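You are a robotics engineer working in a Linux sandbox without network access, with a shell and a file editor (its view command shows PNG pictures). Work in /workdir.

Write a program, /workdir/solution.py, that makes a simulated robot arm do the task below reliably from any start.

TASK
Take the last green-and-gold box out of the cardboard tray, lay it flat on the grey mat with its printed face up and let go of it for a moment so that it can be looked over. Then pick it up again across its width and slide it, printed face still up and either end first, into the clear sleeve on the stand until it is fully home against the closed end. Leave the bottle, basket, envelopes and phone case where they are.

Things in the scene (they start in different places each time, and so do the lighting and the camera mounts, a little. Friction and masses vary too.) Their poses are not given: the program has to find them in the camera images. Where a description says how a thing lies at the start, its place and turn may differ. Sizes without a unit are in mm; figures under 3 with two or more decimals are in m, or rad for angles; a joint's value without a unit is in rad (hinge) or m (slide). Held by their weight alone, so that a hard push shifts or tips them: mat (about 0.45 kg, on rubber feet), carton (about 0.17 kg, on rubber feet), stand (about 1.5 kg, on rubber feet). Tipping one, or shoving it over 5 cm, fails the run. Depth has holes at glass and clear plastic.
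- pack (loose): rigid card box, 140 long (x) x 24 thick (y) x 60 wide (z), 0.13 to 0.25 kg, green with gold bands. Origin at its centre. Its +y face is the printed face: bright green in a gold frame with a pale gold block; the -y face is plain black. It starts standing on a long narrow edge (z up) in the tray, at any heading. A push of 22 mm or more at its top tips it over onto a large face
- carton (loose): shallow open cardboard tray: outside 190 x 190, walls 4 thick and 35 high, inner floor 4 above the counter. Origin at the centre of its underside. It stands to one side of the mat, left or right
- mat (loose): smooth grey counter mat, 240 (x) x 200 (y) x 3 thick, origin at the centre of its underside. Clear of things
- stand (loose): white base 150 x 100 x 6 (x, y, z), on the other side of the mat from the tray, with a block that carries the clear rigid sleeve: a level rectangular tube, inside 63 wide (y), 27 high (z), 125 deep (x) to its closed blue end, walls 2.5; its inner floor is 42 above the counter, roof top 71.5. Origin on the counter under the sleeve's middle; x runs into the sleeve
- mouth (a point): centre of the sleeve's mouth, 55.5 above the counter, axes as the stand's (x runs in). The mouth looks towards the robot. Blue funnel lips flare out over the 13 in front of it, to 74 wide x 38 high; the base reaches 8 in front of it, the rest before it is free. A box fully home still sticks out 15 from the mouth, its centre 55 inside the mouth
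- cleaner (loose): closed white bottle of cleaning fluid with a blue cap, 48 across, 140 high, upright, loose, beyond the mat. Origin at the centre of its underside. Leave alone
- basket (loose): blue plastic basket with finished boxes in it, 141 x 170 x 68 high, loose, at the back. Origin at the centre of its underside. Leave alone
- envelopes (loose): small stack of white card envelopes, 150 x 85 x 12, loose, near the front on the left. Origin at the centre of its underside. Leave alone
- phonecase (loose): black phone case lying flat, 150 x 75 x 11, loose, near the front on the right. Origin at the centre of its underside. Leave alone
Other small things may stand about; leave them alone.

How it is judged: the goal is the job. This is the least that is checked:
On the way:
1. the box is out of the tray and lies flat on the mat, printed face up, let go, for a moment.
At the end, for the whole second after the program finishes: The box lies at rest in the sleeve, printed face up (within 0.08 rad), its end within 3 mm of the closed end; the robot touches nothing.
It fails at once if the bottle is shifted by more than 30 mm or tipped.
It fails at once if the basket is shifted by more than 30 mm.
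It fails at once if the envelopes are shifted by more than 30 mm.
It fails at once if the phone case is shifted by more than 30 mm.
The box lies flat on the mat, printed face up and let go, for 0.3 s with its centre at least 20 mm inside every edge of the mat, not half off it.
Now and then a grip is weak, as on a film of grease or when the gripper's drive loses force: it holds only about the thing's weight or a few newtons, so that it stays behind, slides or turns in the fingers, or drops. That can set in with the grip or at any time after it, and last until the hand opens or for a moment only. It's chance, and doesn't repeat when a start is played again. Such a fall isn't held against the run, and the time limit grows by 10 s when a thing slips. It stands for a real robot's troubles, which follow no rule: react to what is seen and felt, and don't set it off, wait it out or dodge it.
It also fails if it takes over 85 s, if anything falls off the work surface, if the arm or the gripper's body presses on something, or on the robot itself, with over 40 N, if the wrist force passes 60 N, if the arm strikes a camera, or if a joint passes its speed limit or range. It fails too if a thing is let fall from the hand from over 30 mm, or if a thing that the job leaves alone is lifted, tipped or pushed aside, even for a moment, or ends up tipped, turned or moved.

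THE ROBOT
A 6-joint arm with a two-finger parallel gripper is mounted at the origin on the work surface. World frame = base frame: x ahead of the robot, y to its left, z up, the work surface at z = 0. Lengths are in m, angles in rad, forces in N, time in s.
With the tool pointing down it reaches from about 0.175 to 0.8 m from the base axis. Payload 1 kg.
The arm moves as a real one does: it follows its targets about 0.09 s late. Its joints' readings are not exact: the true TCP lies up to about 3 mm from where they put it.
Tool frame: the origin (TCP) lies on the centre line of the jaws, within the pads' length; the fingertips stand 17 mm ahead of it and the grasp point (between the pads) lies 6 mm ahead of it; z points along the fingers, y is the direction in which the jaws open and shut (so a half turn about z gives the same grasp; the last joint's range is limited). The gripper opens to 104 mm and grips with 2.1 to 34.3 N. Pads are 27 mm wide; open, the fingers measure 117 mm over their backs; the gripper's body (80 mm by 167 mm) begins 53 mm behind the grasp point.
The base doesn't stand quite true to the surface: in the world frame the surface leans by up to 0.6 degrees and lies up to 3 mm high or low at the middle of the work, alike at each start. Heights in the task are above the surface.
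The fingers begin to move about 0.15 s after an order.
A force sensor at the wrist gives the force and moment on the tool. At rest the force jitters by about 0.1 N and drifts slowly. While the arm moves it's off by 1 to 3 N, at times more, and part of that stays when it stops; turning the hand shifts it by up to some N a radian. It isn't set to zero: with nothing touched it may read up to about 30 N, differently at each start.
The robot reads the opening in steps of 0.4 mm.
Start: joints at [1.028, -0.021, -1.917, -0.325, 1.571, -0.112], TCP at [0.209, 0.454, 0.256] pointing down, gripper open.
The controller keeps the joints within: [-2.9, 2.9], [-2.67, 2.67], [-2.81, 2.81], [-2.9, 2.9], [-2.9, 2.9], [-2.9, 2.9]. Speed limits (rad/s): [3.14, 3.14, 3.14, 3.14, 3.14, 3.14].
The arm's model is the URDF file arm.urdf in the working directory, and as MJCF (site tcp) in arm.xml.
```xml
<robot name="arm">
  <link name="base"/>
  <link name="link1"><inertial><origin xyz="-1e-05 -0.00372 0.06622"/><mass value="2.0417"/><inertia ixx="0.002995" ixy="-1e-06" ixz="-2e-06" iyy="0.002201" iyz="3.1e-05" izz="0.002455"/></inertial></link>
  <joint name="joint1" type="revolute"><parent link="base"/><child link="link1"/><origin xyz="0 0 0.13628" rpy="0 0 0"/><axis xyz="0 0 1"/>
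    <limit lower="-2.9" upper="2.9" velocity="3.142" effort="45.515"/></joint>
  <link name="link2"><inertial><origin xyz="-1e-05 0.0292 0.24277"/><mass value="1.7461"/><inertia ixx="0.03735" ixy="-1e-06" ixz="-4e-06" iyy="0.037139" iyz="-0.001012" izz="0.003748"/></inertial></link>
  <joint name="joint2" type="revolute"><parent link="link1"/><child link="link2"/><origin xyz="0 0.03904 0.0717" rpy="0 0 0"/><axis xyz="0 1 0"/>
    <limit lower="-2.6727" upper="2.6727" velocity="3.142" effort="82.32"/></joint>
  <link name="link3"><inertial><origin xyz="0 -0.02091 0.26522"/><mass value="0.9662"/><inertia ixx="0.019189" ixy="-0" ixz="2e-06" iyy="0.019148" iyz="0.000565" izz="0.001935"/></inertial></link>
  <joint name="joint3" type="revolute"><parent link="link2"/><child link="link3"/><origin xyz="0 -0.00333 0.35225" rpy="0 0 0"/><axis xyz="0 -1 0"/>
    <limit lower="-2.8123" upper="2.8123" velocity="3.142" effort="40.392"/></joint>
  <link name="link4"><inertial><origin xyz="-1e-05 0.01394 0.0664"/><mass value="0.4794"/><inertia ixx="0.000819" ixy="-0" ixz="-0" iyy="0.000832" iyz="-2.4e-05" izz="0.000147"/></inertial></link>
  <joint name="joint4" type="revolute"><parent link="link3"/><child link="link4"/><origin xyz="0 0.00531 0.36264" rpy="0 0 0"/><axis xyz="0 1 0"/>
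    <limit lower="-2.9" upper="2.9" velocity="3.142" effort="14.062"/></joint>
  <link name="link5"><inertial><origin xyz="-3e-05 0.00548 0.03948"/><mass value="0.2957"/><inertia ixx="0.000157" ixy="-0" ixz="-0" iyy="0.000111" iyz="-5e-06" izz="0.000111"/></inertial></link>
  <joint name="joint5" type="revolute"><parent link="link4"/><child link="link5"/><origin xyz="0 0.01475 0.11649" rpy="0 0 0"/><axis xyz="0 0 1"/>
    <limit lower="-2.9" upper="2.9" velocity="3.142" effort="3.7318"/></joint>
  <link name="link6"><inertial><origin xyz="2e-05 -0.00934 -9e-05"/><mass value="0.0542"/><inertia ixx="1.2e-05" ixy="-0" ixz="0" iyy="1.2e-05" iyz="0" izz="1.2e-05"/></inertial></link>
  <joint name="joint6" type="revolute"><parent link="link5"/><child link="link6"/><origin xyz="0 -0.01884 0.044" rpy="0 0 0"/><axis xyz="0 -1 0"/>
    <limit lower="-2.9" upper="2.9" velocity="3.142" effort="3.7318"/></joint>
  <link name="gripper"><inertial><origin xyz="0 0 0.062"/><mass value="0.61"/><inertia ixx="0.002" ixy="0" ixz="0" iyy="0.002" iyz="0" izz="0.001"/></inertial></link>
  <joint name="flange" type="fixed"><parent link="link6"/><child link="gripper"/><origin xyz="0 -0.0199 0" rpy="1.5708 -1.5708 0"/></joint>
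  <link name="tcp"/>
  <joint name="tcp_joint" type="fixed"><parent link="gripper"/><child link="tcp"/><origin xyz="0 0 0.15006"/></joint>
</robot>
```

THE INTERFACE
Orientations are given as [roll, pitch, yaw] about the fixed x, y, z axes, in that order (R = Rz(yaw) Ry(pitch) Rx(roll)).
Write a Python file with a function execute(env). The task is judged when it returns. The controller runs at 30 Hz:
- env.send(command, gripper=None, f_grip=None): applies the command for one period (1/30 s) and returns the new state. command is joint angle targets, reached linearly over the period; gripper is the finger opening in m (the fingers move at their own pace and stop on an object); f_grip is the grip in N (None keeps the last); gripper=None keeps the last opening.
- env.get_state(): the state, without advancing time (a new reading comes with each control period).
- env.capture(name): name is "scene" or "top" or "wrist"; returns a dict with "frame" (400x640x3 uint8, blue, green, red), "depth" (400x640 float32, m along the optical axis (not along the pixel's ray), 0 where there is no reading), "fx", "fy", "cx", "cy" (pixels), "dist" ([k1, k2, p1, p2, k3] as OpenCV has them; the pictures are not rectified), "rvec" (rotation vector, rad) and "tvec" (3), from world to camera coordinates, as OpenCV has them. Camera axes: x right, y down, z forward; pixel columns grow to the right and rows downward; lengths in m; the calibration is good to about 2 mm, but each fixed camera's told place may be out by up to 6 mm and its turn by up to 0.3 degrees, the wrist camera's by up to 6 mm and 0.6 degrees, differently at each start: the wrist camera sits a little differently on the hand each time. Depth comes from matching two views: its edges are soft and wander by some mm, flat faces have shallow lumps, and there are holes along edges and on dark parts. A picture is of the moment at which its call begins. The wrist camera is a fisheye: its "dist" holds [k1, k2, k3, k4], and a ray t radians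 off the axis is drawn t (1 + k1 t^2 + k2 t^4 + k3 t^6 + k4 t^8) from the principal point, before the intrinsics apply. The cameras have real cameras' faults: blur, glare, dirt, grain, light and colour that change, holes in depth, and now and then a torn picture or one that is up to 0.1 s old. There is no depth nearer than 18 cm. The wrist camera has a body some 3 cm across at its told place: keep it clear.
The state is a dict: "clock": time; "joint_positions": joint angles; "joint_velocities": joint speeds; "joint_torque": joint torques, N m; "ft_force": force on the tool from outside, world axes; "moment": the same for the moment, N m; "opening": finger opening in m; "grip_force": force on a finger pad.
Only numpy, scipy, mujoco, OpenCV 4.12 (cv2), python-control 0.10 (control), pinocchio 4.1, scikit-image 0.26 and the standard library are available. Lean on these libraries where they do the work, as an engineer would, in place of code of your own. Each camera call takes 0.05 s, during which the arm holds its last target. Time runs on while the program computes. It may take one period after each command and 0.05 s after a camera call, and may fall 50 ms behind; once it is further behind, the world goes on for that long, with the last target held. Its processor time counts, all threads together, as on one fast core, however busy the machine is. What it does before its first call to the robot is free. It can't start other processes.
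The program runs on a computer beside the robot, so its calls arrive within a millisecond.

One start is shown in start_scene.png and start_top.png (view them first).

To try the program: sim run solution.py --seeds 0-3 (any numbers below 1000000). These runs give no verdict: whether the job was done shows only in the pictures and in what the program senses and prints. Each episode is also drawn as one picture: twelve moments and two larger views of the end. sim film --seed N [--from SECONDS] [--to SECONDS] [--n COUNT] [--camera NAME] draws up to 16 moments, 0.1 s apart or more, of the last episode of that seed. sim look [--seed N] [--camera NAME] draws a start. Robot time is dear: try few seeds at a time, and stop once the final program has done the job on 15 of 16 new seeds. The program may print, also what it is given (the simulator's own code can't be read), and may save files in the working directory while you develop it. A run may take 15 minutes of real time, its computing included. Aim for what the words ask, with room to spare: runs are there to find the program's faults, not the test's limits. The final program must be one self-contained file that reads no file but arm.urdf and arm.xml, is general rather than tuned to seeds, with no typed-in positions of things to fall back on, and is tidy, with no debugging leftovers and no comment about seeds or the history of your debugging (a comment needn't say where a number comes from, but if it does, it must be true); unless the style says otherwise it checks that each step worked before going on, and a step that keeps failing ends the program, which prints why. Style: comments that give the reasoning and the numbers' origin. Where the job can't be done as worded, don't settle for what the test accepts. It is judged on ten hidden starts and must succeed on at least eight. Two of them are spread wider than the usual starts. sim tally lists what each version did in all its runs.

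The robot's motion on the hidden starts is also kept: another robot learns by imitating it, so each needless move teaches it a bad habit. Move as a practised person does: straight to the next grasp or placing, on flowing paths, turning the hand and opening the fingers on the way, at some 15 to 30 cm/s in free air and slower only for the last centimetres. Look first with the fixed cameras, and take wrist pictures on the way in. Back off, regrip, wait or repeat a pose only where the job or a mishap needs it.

```bash
cd /workdir; ls -la; cat arm.xml; sim --help; nproc
```

View /workdir/start_scene.png

View /workdir/start_top.png

```text
total 844
drwxr-xr-x  3 agent agent   4096 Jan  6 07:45 .
drwxr-xr-x 23 root  root    4096 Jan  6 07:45 ..
-rw-r--r--  1 agent agent   3043 Jan  1  1970 arm.urdf
-rw-r--r--  1 agent agent   2084 Jan  1  1970 arm.xml
drwxr-xr-x  2 agent agent   4096 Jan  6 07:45 pics
-rw-r--r--  1 agent agent 393955 Jan  1  1970 start_scene.png
-rw-r--r--  1 agent agent 444468 Jan  1  1970 start_top.png
<mujoco model="arm">
  <compiler angle="radian" eulerseq="XYZ"/>
  <worldbody>
    <body name="link1" pos="0 0 0.13628" euler="0 0 0">
      <joint name="joint1" axis="0 0 1" range="-2.9 2.9" armature="0.184"/>
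      <inertial pos="-1e-05 -0.00372 0.06622" mass="2.0417" fullinertia="0.002995 0.002201 0.002455 -1e-06 -2e-06 3.1e-05"/>
      <body name="link2" pos="0 0.03904 0.0717" euler="0 0 0">
        <joint name="joint2" axis="0 1 0" range="-2.6727 2.6727" armature="0.3"/>
        <inertial pos="-1e-05 0.0292 0.24277" mass="1.7461" fullinertia="0.03735 0.037139 0.003748 -1e-06 -4e-06 -0.001012"/>
        <body name="link3" pos="0 -0.00333 0.35225" euler="0 0 0">
          <joint name="joint3" axis="0 -1 0" range="-2.8123 2.8123" armature="0.105"/>
          <inertial pos="0 -0.02091 0.26522" mass="0.9662" fullinertia="0.019189 0.019148 0.001935 -0 2e-06 0.000565"/>
          <body name="link4" pos="0 0.00531 0.36264" euler="0 0 0">
            <joint name="joint4" axis="0 1 0" range="-2.9 2.9" armature="0.0207"/>
            <inertial pos="-1e-05 0.01394 0.0664" mass="0.4794" fullinertia="0.000819 0.000832 0.000147 -0 -0 -2.4e-05"/>
            <body name="link5" pos="0 0.01475 0.11649" euler="0 0 0">
              <joint name="joint5" axis="0 0 1" range="-2.9 2.9" armature="0.00583"/>
              <inertial pos="-3e-05 0.00548 0.03948" mass="0.2957" fullinertia="0.000157 0.000111 0.000111 -0 -0 -5e-06"/>
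              <body name="link6" pos="0 -0.01884 0.044" euler="0 0 0">
                <joint name="joint6" axis="0 -1 0" range="-2.9 2.9" armature="0.00248"/>
                <inertial pos="2e-05 -0.00934 -9e-05" mass="0.0542" fullinertia="1.2e-05 1.2e-05 1.2e-05 -0 0 0"/>
                <body name="gripper" pos="0 -0.0199 0" euler="1.5708 -1.5708 0">
                  <inertial pos="0 0 0.062" mass="0.61" diaginertia="0.002 0.002 0.001"/>
                  <site name="tcp" pos="0 0 0.15006"/>
                </body>
              </body>
            </body>
          </body>
        </body>
      </body>
    </body>
  </worldbody>
</mujoco>usage: sim [-h] {run,look,film,tally} ...

positional arguments:
  {run,look,film,tally}

options:
  -h, --help            show this help message and exit
4
```

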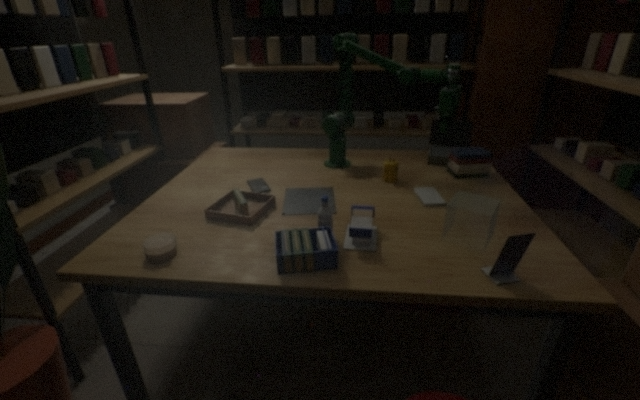

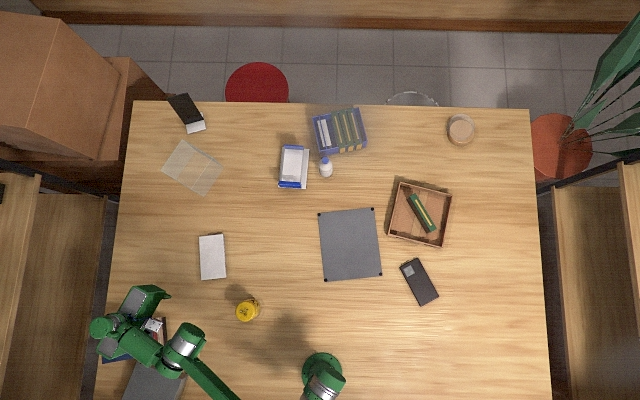

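```bash
cd /workdir; for c in run look film tally; do sim $c --help; done; ls pics; sim look --seed 1; sim look --seed 2 --camera top; sim look --seed 2 --camera wrist; ls pics; sim tally
```

```text
usage: sim run [-h] [--seeds SEEDS] [--film] program

positional arguments:
  program

options:
  -h, --help     show this help message and exit
  --seeds SEEDS
  --film
usage: sim look [-h] [--seed SEED] [--camera CAMERA]

options:
  -h, --help       show this help message and exit
  --seed SEED
  --camera CAMERA
usage: sim film [-h] [--seed SEED] [--from START] [--to STOP] [--n N]
                [--camera CAMERA]

options:
  -h, --help       show this help message and exit
  --seed SEED
  --from START
  --to STOP
  --n N
  --camera CAMERA
usage: sim tally [-h] [program]

positional arguments:
  program

options:
  -h, --help  show this help message and exit
picture: /workdir/pics/look_1.png
picture: /workdir/pics/look_2.png
picture: /workdir/pics/look_3.png
look_1.png
look_2.png
look_3.png
no runs yet
```

View /workdir/pics/look_1.png

View /workdir/pics/look_2.png

View /workdir/pics/look_3.png

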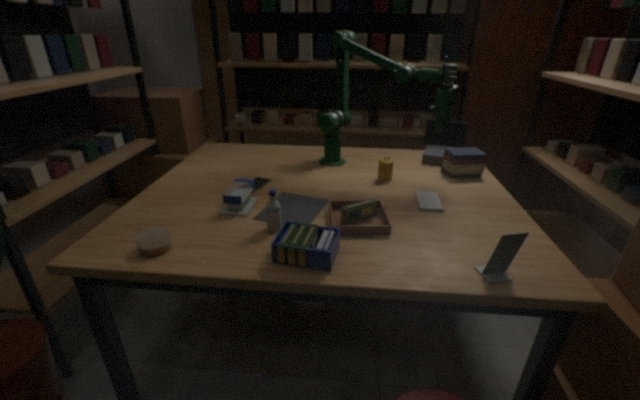

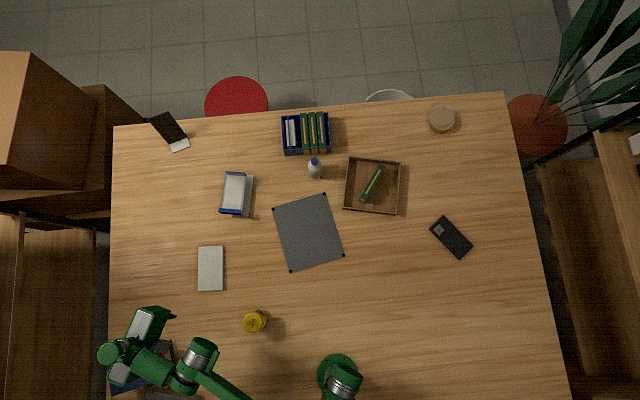

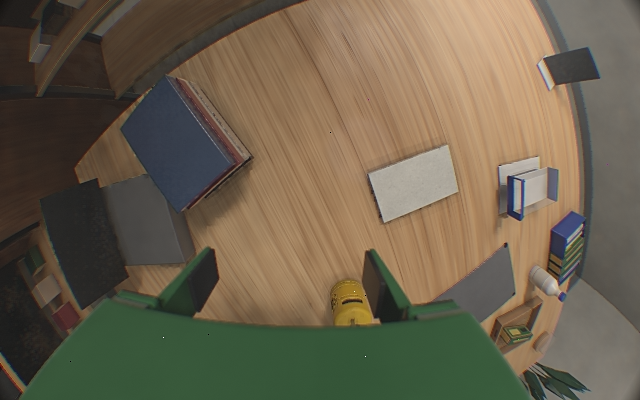

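```bash
mkdir -p /workdir/dev/data; cd /workdir; cat > dev/probe.py <<'E'
import pickle, time, glob
def execute(env):
    d={'state':env.get_state()}
    for n in ('top','scene','wrist'):
        d[n]=env.capture(n)
    d['top2']=env.capture('top')
    d['state2']=env.get_state()
    print(d['state'], d['state2']['clock'])
    pickle.dump(d,open('/workdir/dev/data/start_%d.pkl'%time.time_ns(),'wb'))
E
time sim run dev/probe.py --seeds 0-7; ls dev/data pics
```

```text
seed 0: ran (1.5 s)
  peaks (forces smoothed over 0.04 s; joint_speed as a share of its limit): {'wrist_N': 0.01, 'joint_speed': 0.0}
  printed:
    {'clock': 0.0, 'joint_positions': array([ 1.03026347, -0.01918084, -1.91650298, -0.32007671,  1.57238234,
           -0.11188749]), 'joint_velocities': array([ 1.34537033e-03, -7.48848320e-04, -2.43511999e-03, -1.66030625e-03,
           -2.94804915e-03,  9.16252606e-05]), 'joint_torque': array([ 0.01559825, -8.43739539, 10.1244463 , -1.90224149, -0.01218074,
            0.02157629]), 'ft_force': array([ 2.2962116 ,  4.30557543, -7.20496558]), 'moment': array([ 0.10158429, -0.13303379, -0.04626996]), 'grip_force': 0.0, 'opening': 0.10388} 0.2
seed 1: ran (1.5 s)
  peaks (forces smoothed over 0.04 s; joint_speed as a share of its limit): {'wrist_N': 0.01, 'joint_speed': 0.0}
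  printed:
    {'clock': 0.0, 'joint_positions': array([ 1.03029438, -0.01915251, -1.91654609, -0.32010748,  1.57239107,
           -0.11180572]), 'joint_velocities': array([-0.0006403 ,  0.00065091, -0.00201161, -0.00058474,  0.00257746,
            0.00259709]), 'joint_torque': array([ 0.02727121, -8.50798175, 10.15108806, -1.8942475 ,  0.0473021 ,
            0.05017187]), 'ft_force': array([ 0.61140471, -4.18145017, -1.85997048]), 'moment': array([-0.03687479,  0.02280249, -0.05088441]), 'grip_force': 0.0, 'opening': 0.10388} 0.2
seed 2: ran (1.5 s)
  peaks (forces smoothed over 0.04 s; joint_speed as a share of its limit): {'wrist_N': 0.01, 'joint_speed': 0.0}
  printed:
    {'clock': 0.0, 'joint_positions': array([ 1.03033599, -0.01915145, -1.91652621, -0.32007959,  1.57235743,
           -0.11178092]), 'joint_velocities': array([-0.00099838, -0.00114187,  0.00226642,  0.00057079,  0.00118611,
           -0.00201976]), 'joint_torque': array([ 1.57916218e-02, -8.55543069e+00,  1.01223427e+01, -1.90331458e+00,
           -7.29640520e-03, -3.87299590e-02]), 'ft_force': array([-0.17264507, -1.5302335 , -6.20355044]), 'moment': array([ 0.06077275,  0.08171261, -0.02067592]), 'grip_force': 0.0, 'opening': 0.10388} 0.2
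seed 3: ran (1.5 s)
  peaks (forces smoothed over 0.04 s; joint_speed as a share of its limit): {'wrist_N': 0.01, 'joint_speed': 0.0}
  printed:
    {'clock': 0.0, 'joint_positions': array([ 1.03030601, -0.01915701, -1.91655708, -0.32008311,  1.57243268,
           -0.11182201]), 'joint_velocities': array([-0.00147127,  0.00157943,  0.00075466,  0.00114238, -0.00112104,
           -0.00134545]), 'joint_torque': array([-2.92612792e-02, -8.63514961e+00,  1.01102158e+01, -1.84292398e+00,
            1.81048213e-02, -7.67461722e-03]), 'ft_force': array([2.05561088, 0.04658636, 0.29910575]), 'moment': array([-0.00380734, -0.02684932, -0.00836989]), 'grip_force': 0.0, 'opening': 0.10388} 0.2
seed 4: ran (1.5 s)
  peaks (forces smoothed over 0.04 s; joint_speed as a share of its limit): {'wrist_N': 0.01, 'joint_speed': 0.0}
  printed:
    {'clock': 0.0, 'joint_positions': array([ 1.03030167, -0.01915121, -1.91653494, -0.32005832,  1.57239752,
           -0.11182412]), 'joint_velocities': array([-0.00040435,  0.00082469, -0.00037632, -0.00174696, -0.0018791 ,
            0.00077466]), 'joint_torque': array([ 6.40407780e-03, -8.59719602e+00,  1.01099747e+01, -1.88196813e+00,
           -5.54361628e-02, -2.94115818e-02]), 'ft_force': array([-5.17815857, -0.48298847, -1.53763366]), 'moment': array([ 0.00400518,  0.15832102, -0.05020334]), 'grip_force': 0.0, 'opening': 0.10388} 0.2
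seed 5: ran (1.5 s)
  peaks (forces smoothed over 0.04 s; joint_speed as a share of its limit): {'wrist_N': 0.01, 'joint_speed': 0.0}
  printed:
    {'clock': 0.0, 'joint_positions': array([ 1.03030834, -0.01918399, -1.91654297, -0.32013025,  1.57240339,
           -0.11186296]), 'joint_velocities': array([ 6.89735924e-04,  3.17519371e-03, -9.59486851e-04, -3.02810098e-03,
            3.31195041e-04,  4.64776145e-05]), 'joint_torque': array([ 0.01172852, -8.69585294, 10.05605901, -1.85715798, -0.06988353,
            0.02510539]), 'ft_force': array([ 0.94043597, -5.04790969, -1.00322704]), 'moment': array([-0.31087251, -0.10142968,  0.21022296]), 'grip_force': 0.0, 'opening': 0.10388} 0.2
seed 6: ran (1.5 s)
  peaks (forces smoothed over 0.04 s; joint_speed as a share of its limit): {'wrist_N': 0.01, 'joint_speed': 0.0}
  printed:
    {'clock': 0.0, 'joint_positions': array([ 1.03026069, -0.01918907, -1.91654409, -0.32009637,  1.57234716,
           -0.11178626]), 'joint_velocities': array([-0.00164281,  0.00262041,  0.00065196, -0.00197368, -0.0014737 ,
            0.00098888]), 'joint_torque': array([-0.01033433, -8.60287743, 10.11878119, -1.83152378,  0.04421973,
            0.02411482]), 'ft_force': array([-2.20301655,  5.76384069,  0.63271254]), 'moment': array([0.15109016, 0.04866958, 0.02504863]), 'grip_force': 0.0, 'opening': 0.10388} 0.2
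seed 7: ran (1.5 s)
  peaks (forces smoothed over 0.04 s; joint_speed as a share of its limit): {'wrist_N': 0.01, 'joint_speed': 0.0}
  printed:
    {'clock': 0.0, 'joint_positions': array([ 1.03027202, -0.01915015, -1.91655068, -0.32014212,  1.57239777,
           -0.11185295]), 'joint_velocities': array([-0.00123555,  0.0002532 ,  0.00059214, -0.00020664,  0.00182719,
           -0.00156818]), 'joint_torque': array([ 5.00635425e-03, -8.54218767e+00,  1.00751512e+01, -1.78018858e+00,
           -4.85421649e-02, -7.48143432e-02]), 'ft_force': array([ 1.21809783, -4.04161982,  0.43471855]), 'moment': array([-0.07976899, -0.02897561, -0.00749576]), 'grip_force': 0.0, 'opening': 0.10388} 0.2
8 run
dev/data:
start_1799221642353136530.pkl
start_1799221642362759470.pkl
start_1799221642748985427.pkl
start_1799221642817057763.pkl
start_1799221647481354905.pkl
start_1799221647625380476.pkl
start_1799221647971616535.pkl
start_1799221648215144201.pkl

pics:
look_1.png
look_2.png
look_3.png

real	0m10.372s
user	0m0.026s
sys	0m0.004s
```

```bash
cd /workdir; cat > dev/v1.py <<'E'
import pickle,glob,numpy as np,cv2,mujoco
np.set_printoptions(precision=4,suppress=True,linewidth=150)
m=mujoco.MjModel.from_xml_path('arm.xml');D=mujoco.MjData(m)
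def fk(q):
    D.qpos[:]=q;mujoco.mj_kinematics(m,D);return D.site_xpos[0].copy(),D.site_xmat[0].reshape(3,3).copy()
def ortho(c,res=.0015,x0=.1,x1=.9,y0=-.55,y1=.55):
    X,Y=np.meshgrid(np.arange(x1,x0,-res),np.arange(y1,y0,-res),indexing='ij')
    P=np.stack([X,Y,0*X],-1).reshape(-1,3)
    K=np.array([[c['fx'],0,c['cx']],[0,c['fy'],c['cy']],[0,0,1]])
    uv=cv2.projectPoints(P,np.array(c['rvec']),np.array(c['tvec']),K,np.array(c['dist']))[0].reshape(X.shape+(2,)).astype('f4')
    g=np.mgrid[:400,:640][::-1].reshape(2,-1).T.astype('f8')
    r=cv2.undistortPoints(g[:,None],K,np.array(c['dist']))[:,0]
    R=cv2.Rodrigues(np.array(c['rvec']))[0]
    W=((np.c_[r,np.ones(len(r))]*c['depth'].reshape(-1,1))-c['tvec'])@R
    z=W[:,2].reshape(400,640)
    zz=cv2.applyColorMap(np.clip((z+.02)/.12*255,0,255).astype('u1'),cv2.COLORMAP_TURBO);zz[c['depth']==0]=0
    return cv2.remap(c['frame'],uv,None,cv2.INTER_CUBIC),cv2.remap(zz,uv,None,cv2.INTER_NEAREST)
rows=[]
for i,f in enumerate(sorted(glob.glob('dev/data/start*'))):
    d=pickle.load(open(f,'rb'))
    p,Rt=fk(d['state']['joint_positions'])
    for n in ('top','scene','wrist'):
        c=d[n];R=cv2.Rodrigues(np.array(c['rvec']))[0];C=-R.T@c['tvec']
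        print(i,n,C,R[2],np.array([c['fx'],c['fy'],c['cx'],c['cy']]),np.array(c['dist']))
    print('   in tool',Rt.T@(C-p),(Rt.T@R.T).T.ravel())
    rows.append(np.hstack(ortho(d['top'])))
print(p,Rt)
cv2.imwrite('pics/a.png',np.vstack(rows[:4]));cv2.imwrite('pics/b.png',np.vstack(rows[4:]))
E
python dev/v1.py
```

View /workdir/pics/a.png

View /workdir/pics/b.png

```text
0 top [ 0.309  -0.0251  1.2507] [ 0.2142  0.0096 -0.9767] [359.5    359.1111 327.5389 200.    ] [-0.0546  0.0641  0.0003 -0.     -0.0207]
0 scene [1.6925 0.096  0.6033] [-0.8957 -0.0793 -0.4375] [358.1667 358.     320.3333 199.8333] [-0.028   0.0185  0.      0.      0.    ]
0 wrist [0.2541 0.5199 0.3822] [-0.1268 -0.2715 -0.9541] [246.508 246.572 308.144 213.012] [-0.0236  0.0032 -0.0016 -0.0001]
   in tool [ 0.0785  0.015  -0.1288] [ 0.0006  1.      0.0005 -0.9559  0.0007 -0.2936 -0.2936 -0.0003  0.9559]
1 top [ 0.3205 -0.0082  1.2562] [ 0.2101 -0.0149 -0.9776] [359.5    359.1111 327.5389 200.    ] [-0.0546  0.0641  0.0003 -0.     -0.0207]
1 scene [1.7091 0.1234 0.6277] [-0.8852 -0.1174 -0.4501] [358.1667 358.     320.3333 199.8333] [-0.028   0.0185  0.      0.      0.    ]
1 wrist [0.2541 0.5199 0.3822] [-0.1268 -0.2715 -0.9541] [246.508 246.572 308.144 213.012] [-0.0236  0.0032 -0.0016 -0.0001]
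   in tool [ 0.0785  0.0151 -0.1288] [ 0.0006  1.      0.0005 -0.9559  0.0007 -0.2936 -0.2936 -0.0003  0.9559]
2 top [ 0.3335 -0.025   1.2569] [ 0.1813  0.0184 -0.9832] [359.5    359.1111 327.5389 200.    ] [-0.0546  0.0641  0.0003 -0.     -0.0207]
2 scene [1.7083 0.1079 0.6288] [-0.8855 -0.1054 -0.4525] [358.1667 358.     320.3333 199.8333] [-0.028   0.0185  0.      0.      0.    ]
2 wrist [0.2541 0.5199 0.3822] [-0.1268 -0.2715 -0.9541] [246.508 246.572 308.144 213.012] [-0.0236  0.0032 -0.0016 -0.0001]
   in tool [ 0.0785  0.0151 -0.1288] [ 0.0006  1.      0.0005 -0.9559  0.0007 -0.2936 -0.2936 -0.0003  0.9559]
3 top [ 0.3265 -0.0355  1.2296] [ 0.2067  0.0057 -0.9784] [359.5    359.1111 327.5389 200.    ] [-0.0546  0.0641  0.0003 -0.     -0.0207]
3 scene [1.6898 0.1171 0.6419] [-0.8844 -0.101  -0.4557] [358.1667 358.     320.3333 199.8333] [-0.028   0.0185  0.      0.      0.    ]
3 wrist [0.2541 0.5199 0.3822] [-0.1268 -0.2715 -0.9541] [246.508 246.572 308.144 213.012] [-0.0236  0.0032 -0.0016 -0.0001]
   in tool [ 0.0785  0.015  -0.1287] [ 0.0005  1.      0.0005 -0.9559  0.0007 -0.2937 -0.2937 -0.0003  0.9559]
4 top [ 0.3101 -0.0382  1.254 ] [ 0.2149  0.0233 -0.9764] [359.5    359.1111 327.5389 200.    ] [-0.0546  0.0641  0.0003 -0.     -0.0207]
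4 scene [1.7059 0.133  0.6287] [-0.8949 -0.102  -0.4345] [358.1667 358.     320.3333 199.8333] [-0.028   0.0185  0.      0.      0.    ]
4 wrist [0.2541 0.5199 0.3822] [-0.1268 -0.2715 -0.9541] [246.508 246.572 308.144 213.012] [-0.0236  0.0032 -0.0016 -0.0001]
   in tool [ 0.0785  0.0151 -0.1288] [ 0.0006  1.      0.0005 -0.9559  0.0007 -0.2936 -0.2936 -0.0003  0.9559]
5 top [ 0.319  -0.0132  1.2419] [ 0.203  -0.0097 -0.9791] [359.5    359.1111 327.5389 200.    ] [-0.0546  0.0641  0.0003 -0.     -0.0207]
5 scene [1.6961 0.105  0.6276] [-0.8904 -0.1022 -0.4436] [358.1667 358.     320.3333 199.8333] [-0.028   0.0185  0.      0.      0.    ]
5 wrist [0.2541 0.5199 0.3822] [-0.1268 -0.2715 -0.9541] [246.508 246.572 308.144 213.012] [-0.0236  0.0032 -0.0016 -0.0001]
   in tool [ 0.0785  0.0151 -0.1287] [ 0.0005  1.      0.0005 -0.9559  0.0006 -0.2937 -0.2937 -0.0003  0.9559]
6 top [ 0.3461 -0.0392  1.244 ] [ 0.1917  0.0074 -0.9814] [359.5    359.1111 327.5389 200.    ] [-0.0546  0.0641  0.0003 -0.     -0.0207]
6 scene [1.6914 0.1114 0.6344] [-0.8869 -0.0925 -0.4526] [358.1667 358.     320.3333 199.8333] [-0.028   0.0185  0.      0.      0.    ]
6 wrist [0.2541 0.5199 0.3822] [-0.1268 -0.2715 -0.9541] [246.508 246.572 308.144 213.012] [-0.0236  0.0032 -0.0016 -0.0001]
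   in tool [ 0.0785  0.015  -0.1287] [ 0.0006  1.      0.0005 -0.9559  0.0008 -0.2936 -0.2936 -0.0003  0.9559]
7 top [ 0.3058 -0.0344  1.2346] [ 0.2188  0.025  -0.9755] [359.5    359.1111 327.5389 200.    ] [-0.0546  0.0641  0.0003 -0.     -0.0207]
7 scene [1.684  0.1003 0.6027] [-0.8939 -0.1014 -0.4367] [358.1667 358.     320.3333 199.8333] [-0.028   0.0185  0.      0.      0.    ]
7 wrist [0.2541 0.5199 0.3822] [-0.1268 -0.2715 -0.9541] [246.508 246.572 308.144 213.012] [-0.0236  0.0032 -0.0016 -0.0001]
   in tool [ 0.0785  0.015  -0.1288] [ 0.0006  1.      0.0005 -0.9559  0.0007 -0.2937 -0.2937 -0.0003  0.9559]
[0.2072 0.4541 0.254 ] [[ 0.4157  0.9095 -0.0047]
 [ 0.9095 -0.4157 -0.0047]
 [-0.0062 -0.0023 -1.    ]]
```

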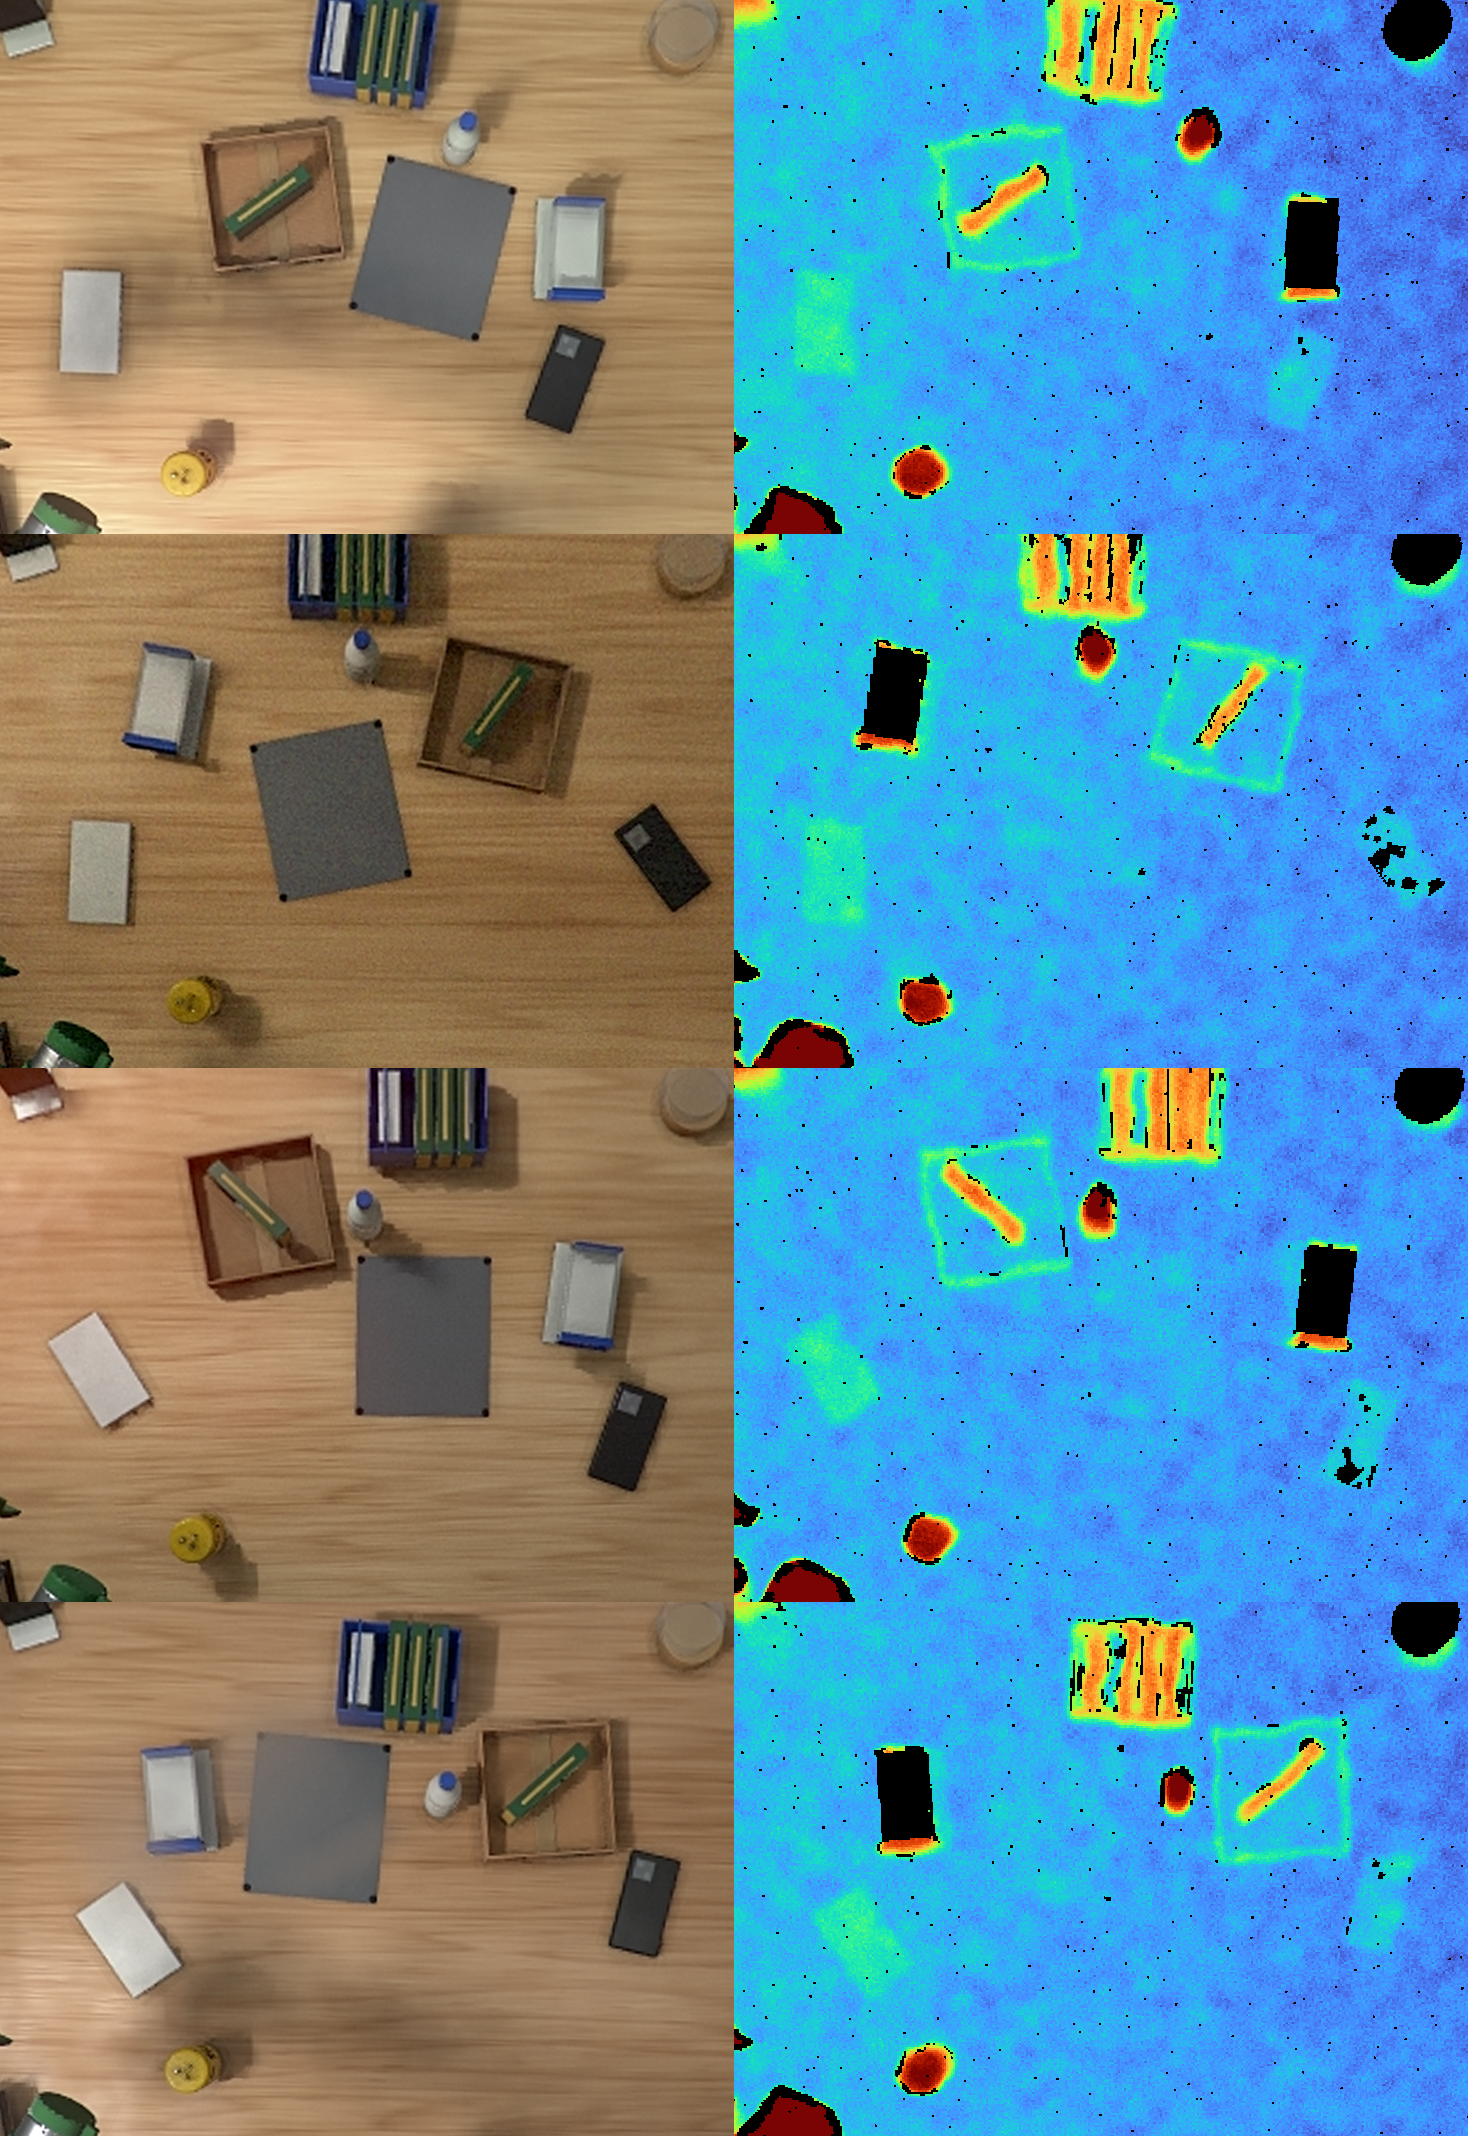

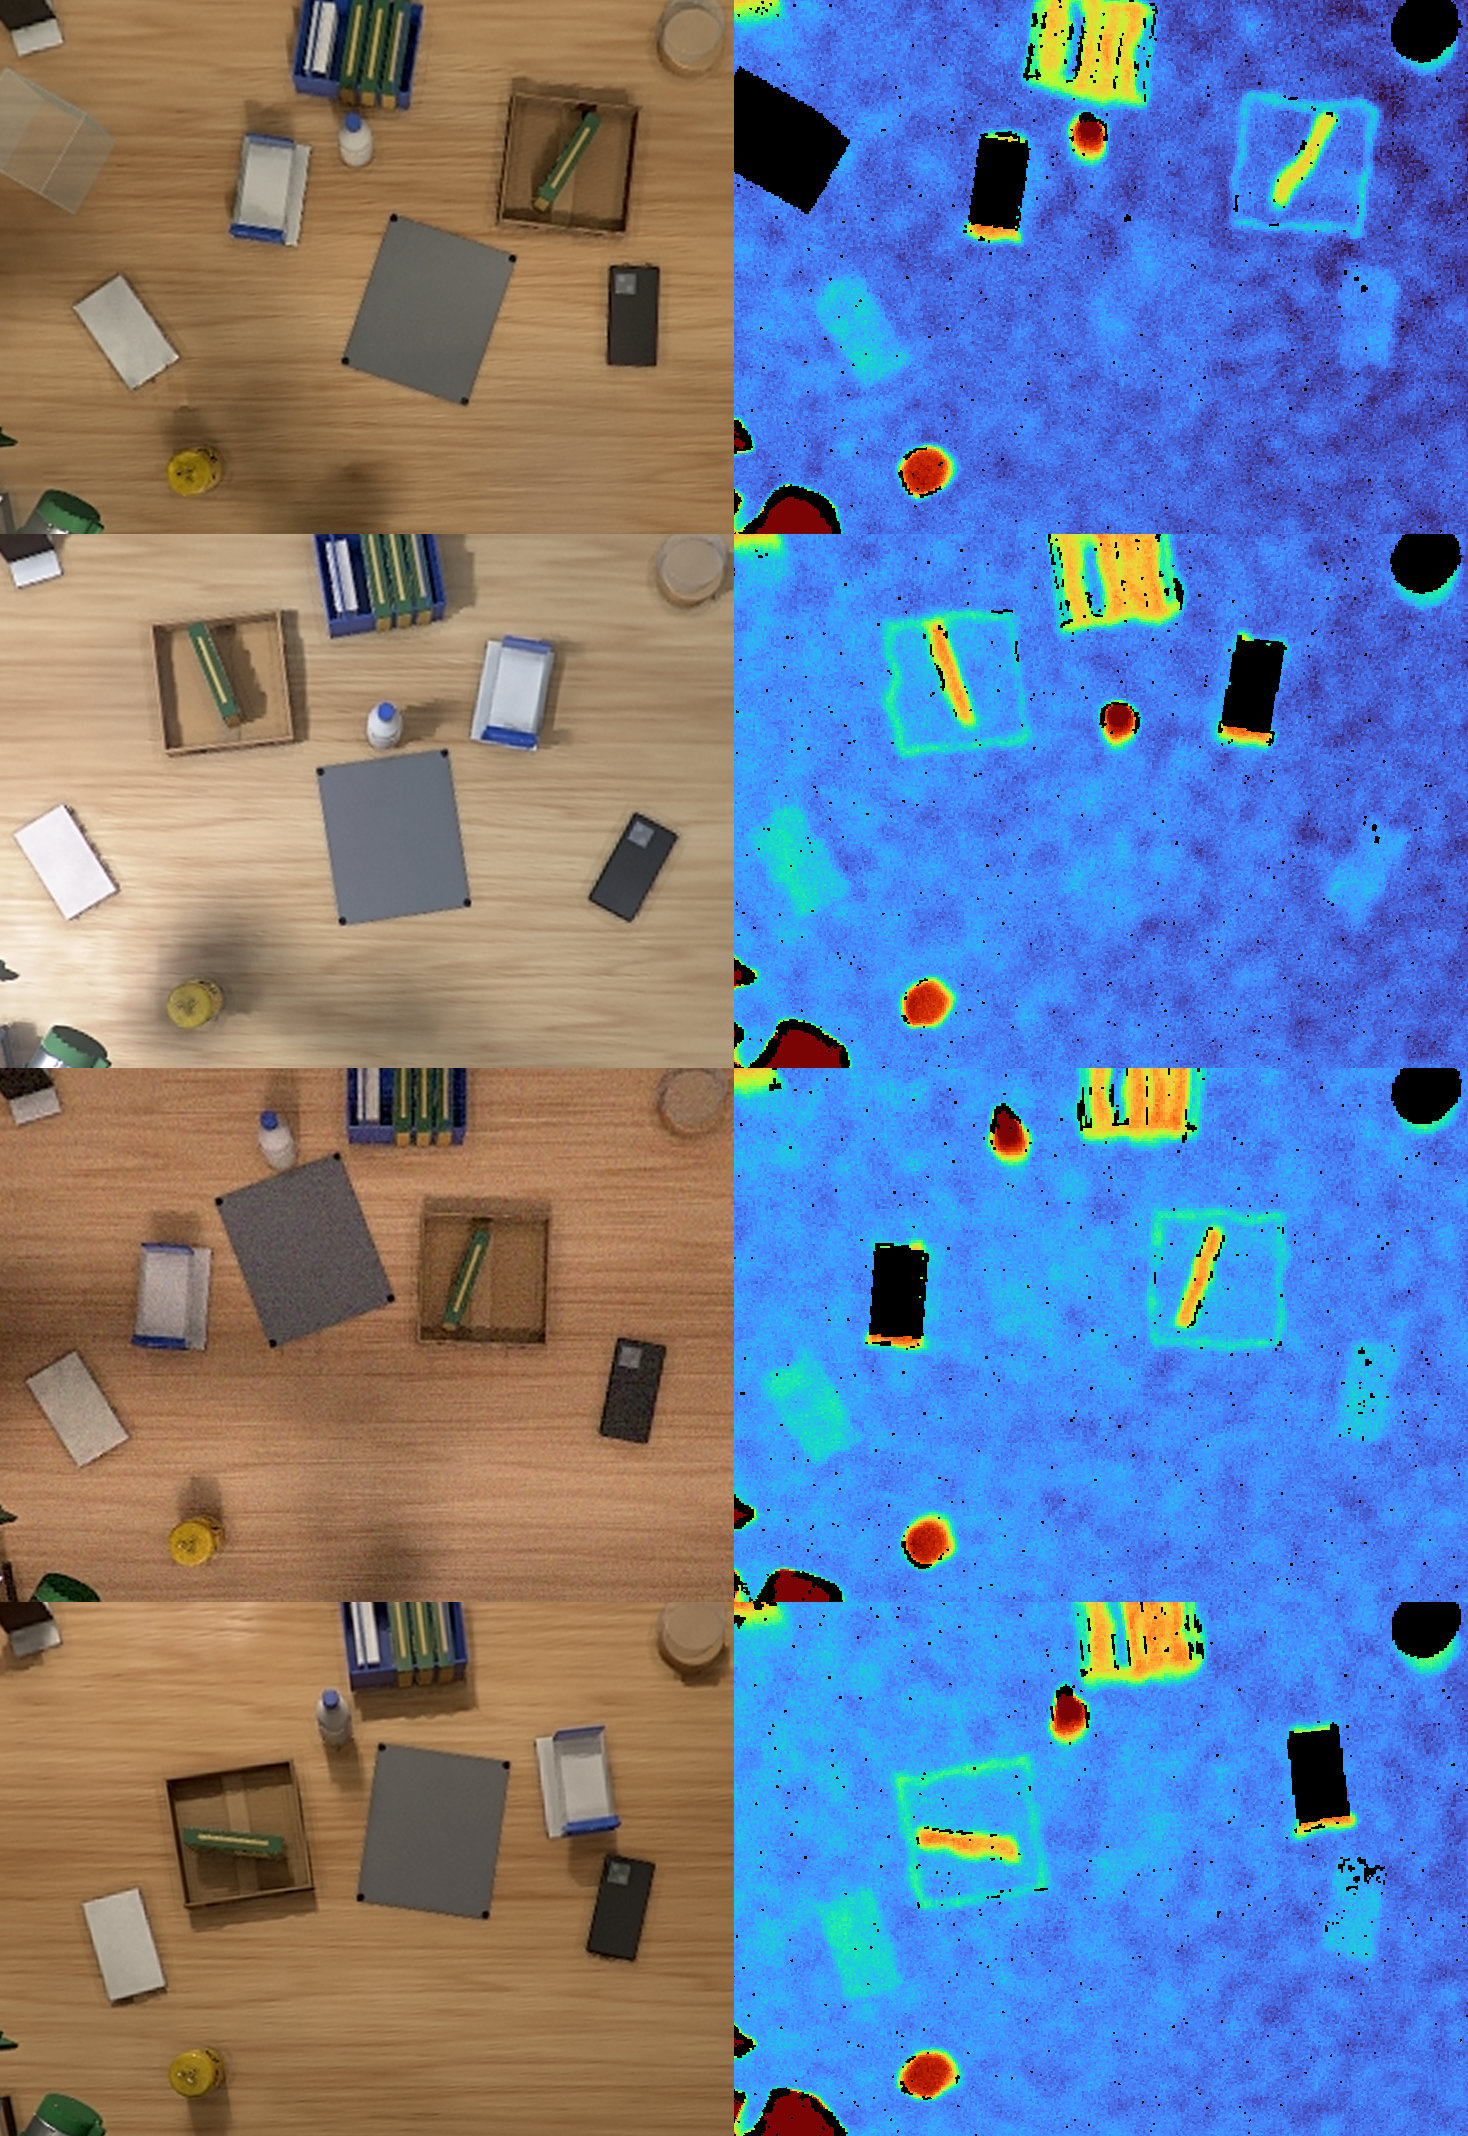

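```bash
cd /workdir; cat > dev/v2.py <<'E'
import pickle,glob,numpy as np,cv2
B=[(.62,.18),(.65,-.2),(.69,.19),(.63,-.25),(.655,-.3),(.69,.225),(.6,-.15),(.54,.2)]
def proj(c,P,fish=False):
    K=np.array([[c['fx'],0,c['cx']],[0,c['fy'],c['cy']],[0,0,1]])
    f=cv2.fisheye.projectPoints if fish else cv2.projectPoints
    return f(np.array(P,float).reshape(-1,1,3),np.array(c['rvec']),np.array(c['tvec']),K,np.array(c['dist']))[0].reshape(-1,2)
rows=[];W=[]
for i,f in enumerate(sorted(glob.glob('dev/data/start*'))):
    d=pickle.load(open(f,'rb'));r=[]
    for n in ('top','scene','wrist'):
        u,v=proj(d[n],[*B[i],.04],n=='wrist')[0].astype(int)
        im=cv2.getRectSubPix(d[n]['frame'],(70,60),(int(u),int(v)))
        if n=='scene': im=cv2.convertScaleAbs(im,alpha=2)
        r.append(cv2.resize(im,None,fx=4,fy=4,interpolation=cv2.INTER_CUBIC))
    rows.append(np.hstack(r));W.append(d['wrist'])
cv2.imwrite('pics/a.png',np.hstack([np.vstack(rows[:4]),np.vstack(rows[4:])]))
dz=cv2.applyColorMap(np.clip(W[0]['depth']/.6*255,0,255).astype('u1'),cv2.COLORMAP_TURBO)
cv2.imwrite('pics/b.png',np.vstack([np.hstack([W[0]['frame'],dz]),np.hstack([W[1]['frame'],W[2]['frame']]),np.hstack([W[5]['frame'],W[6]['frame']])]))
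E
python dev/v2.py
```

View /workdir/pics/a.png

View /workdir/pics/b.png

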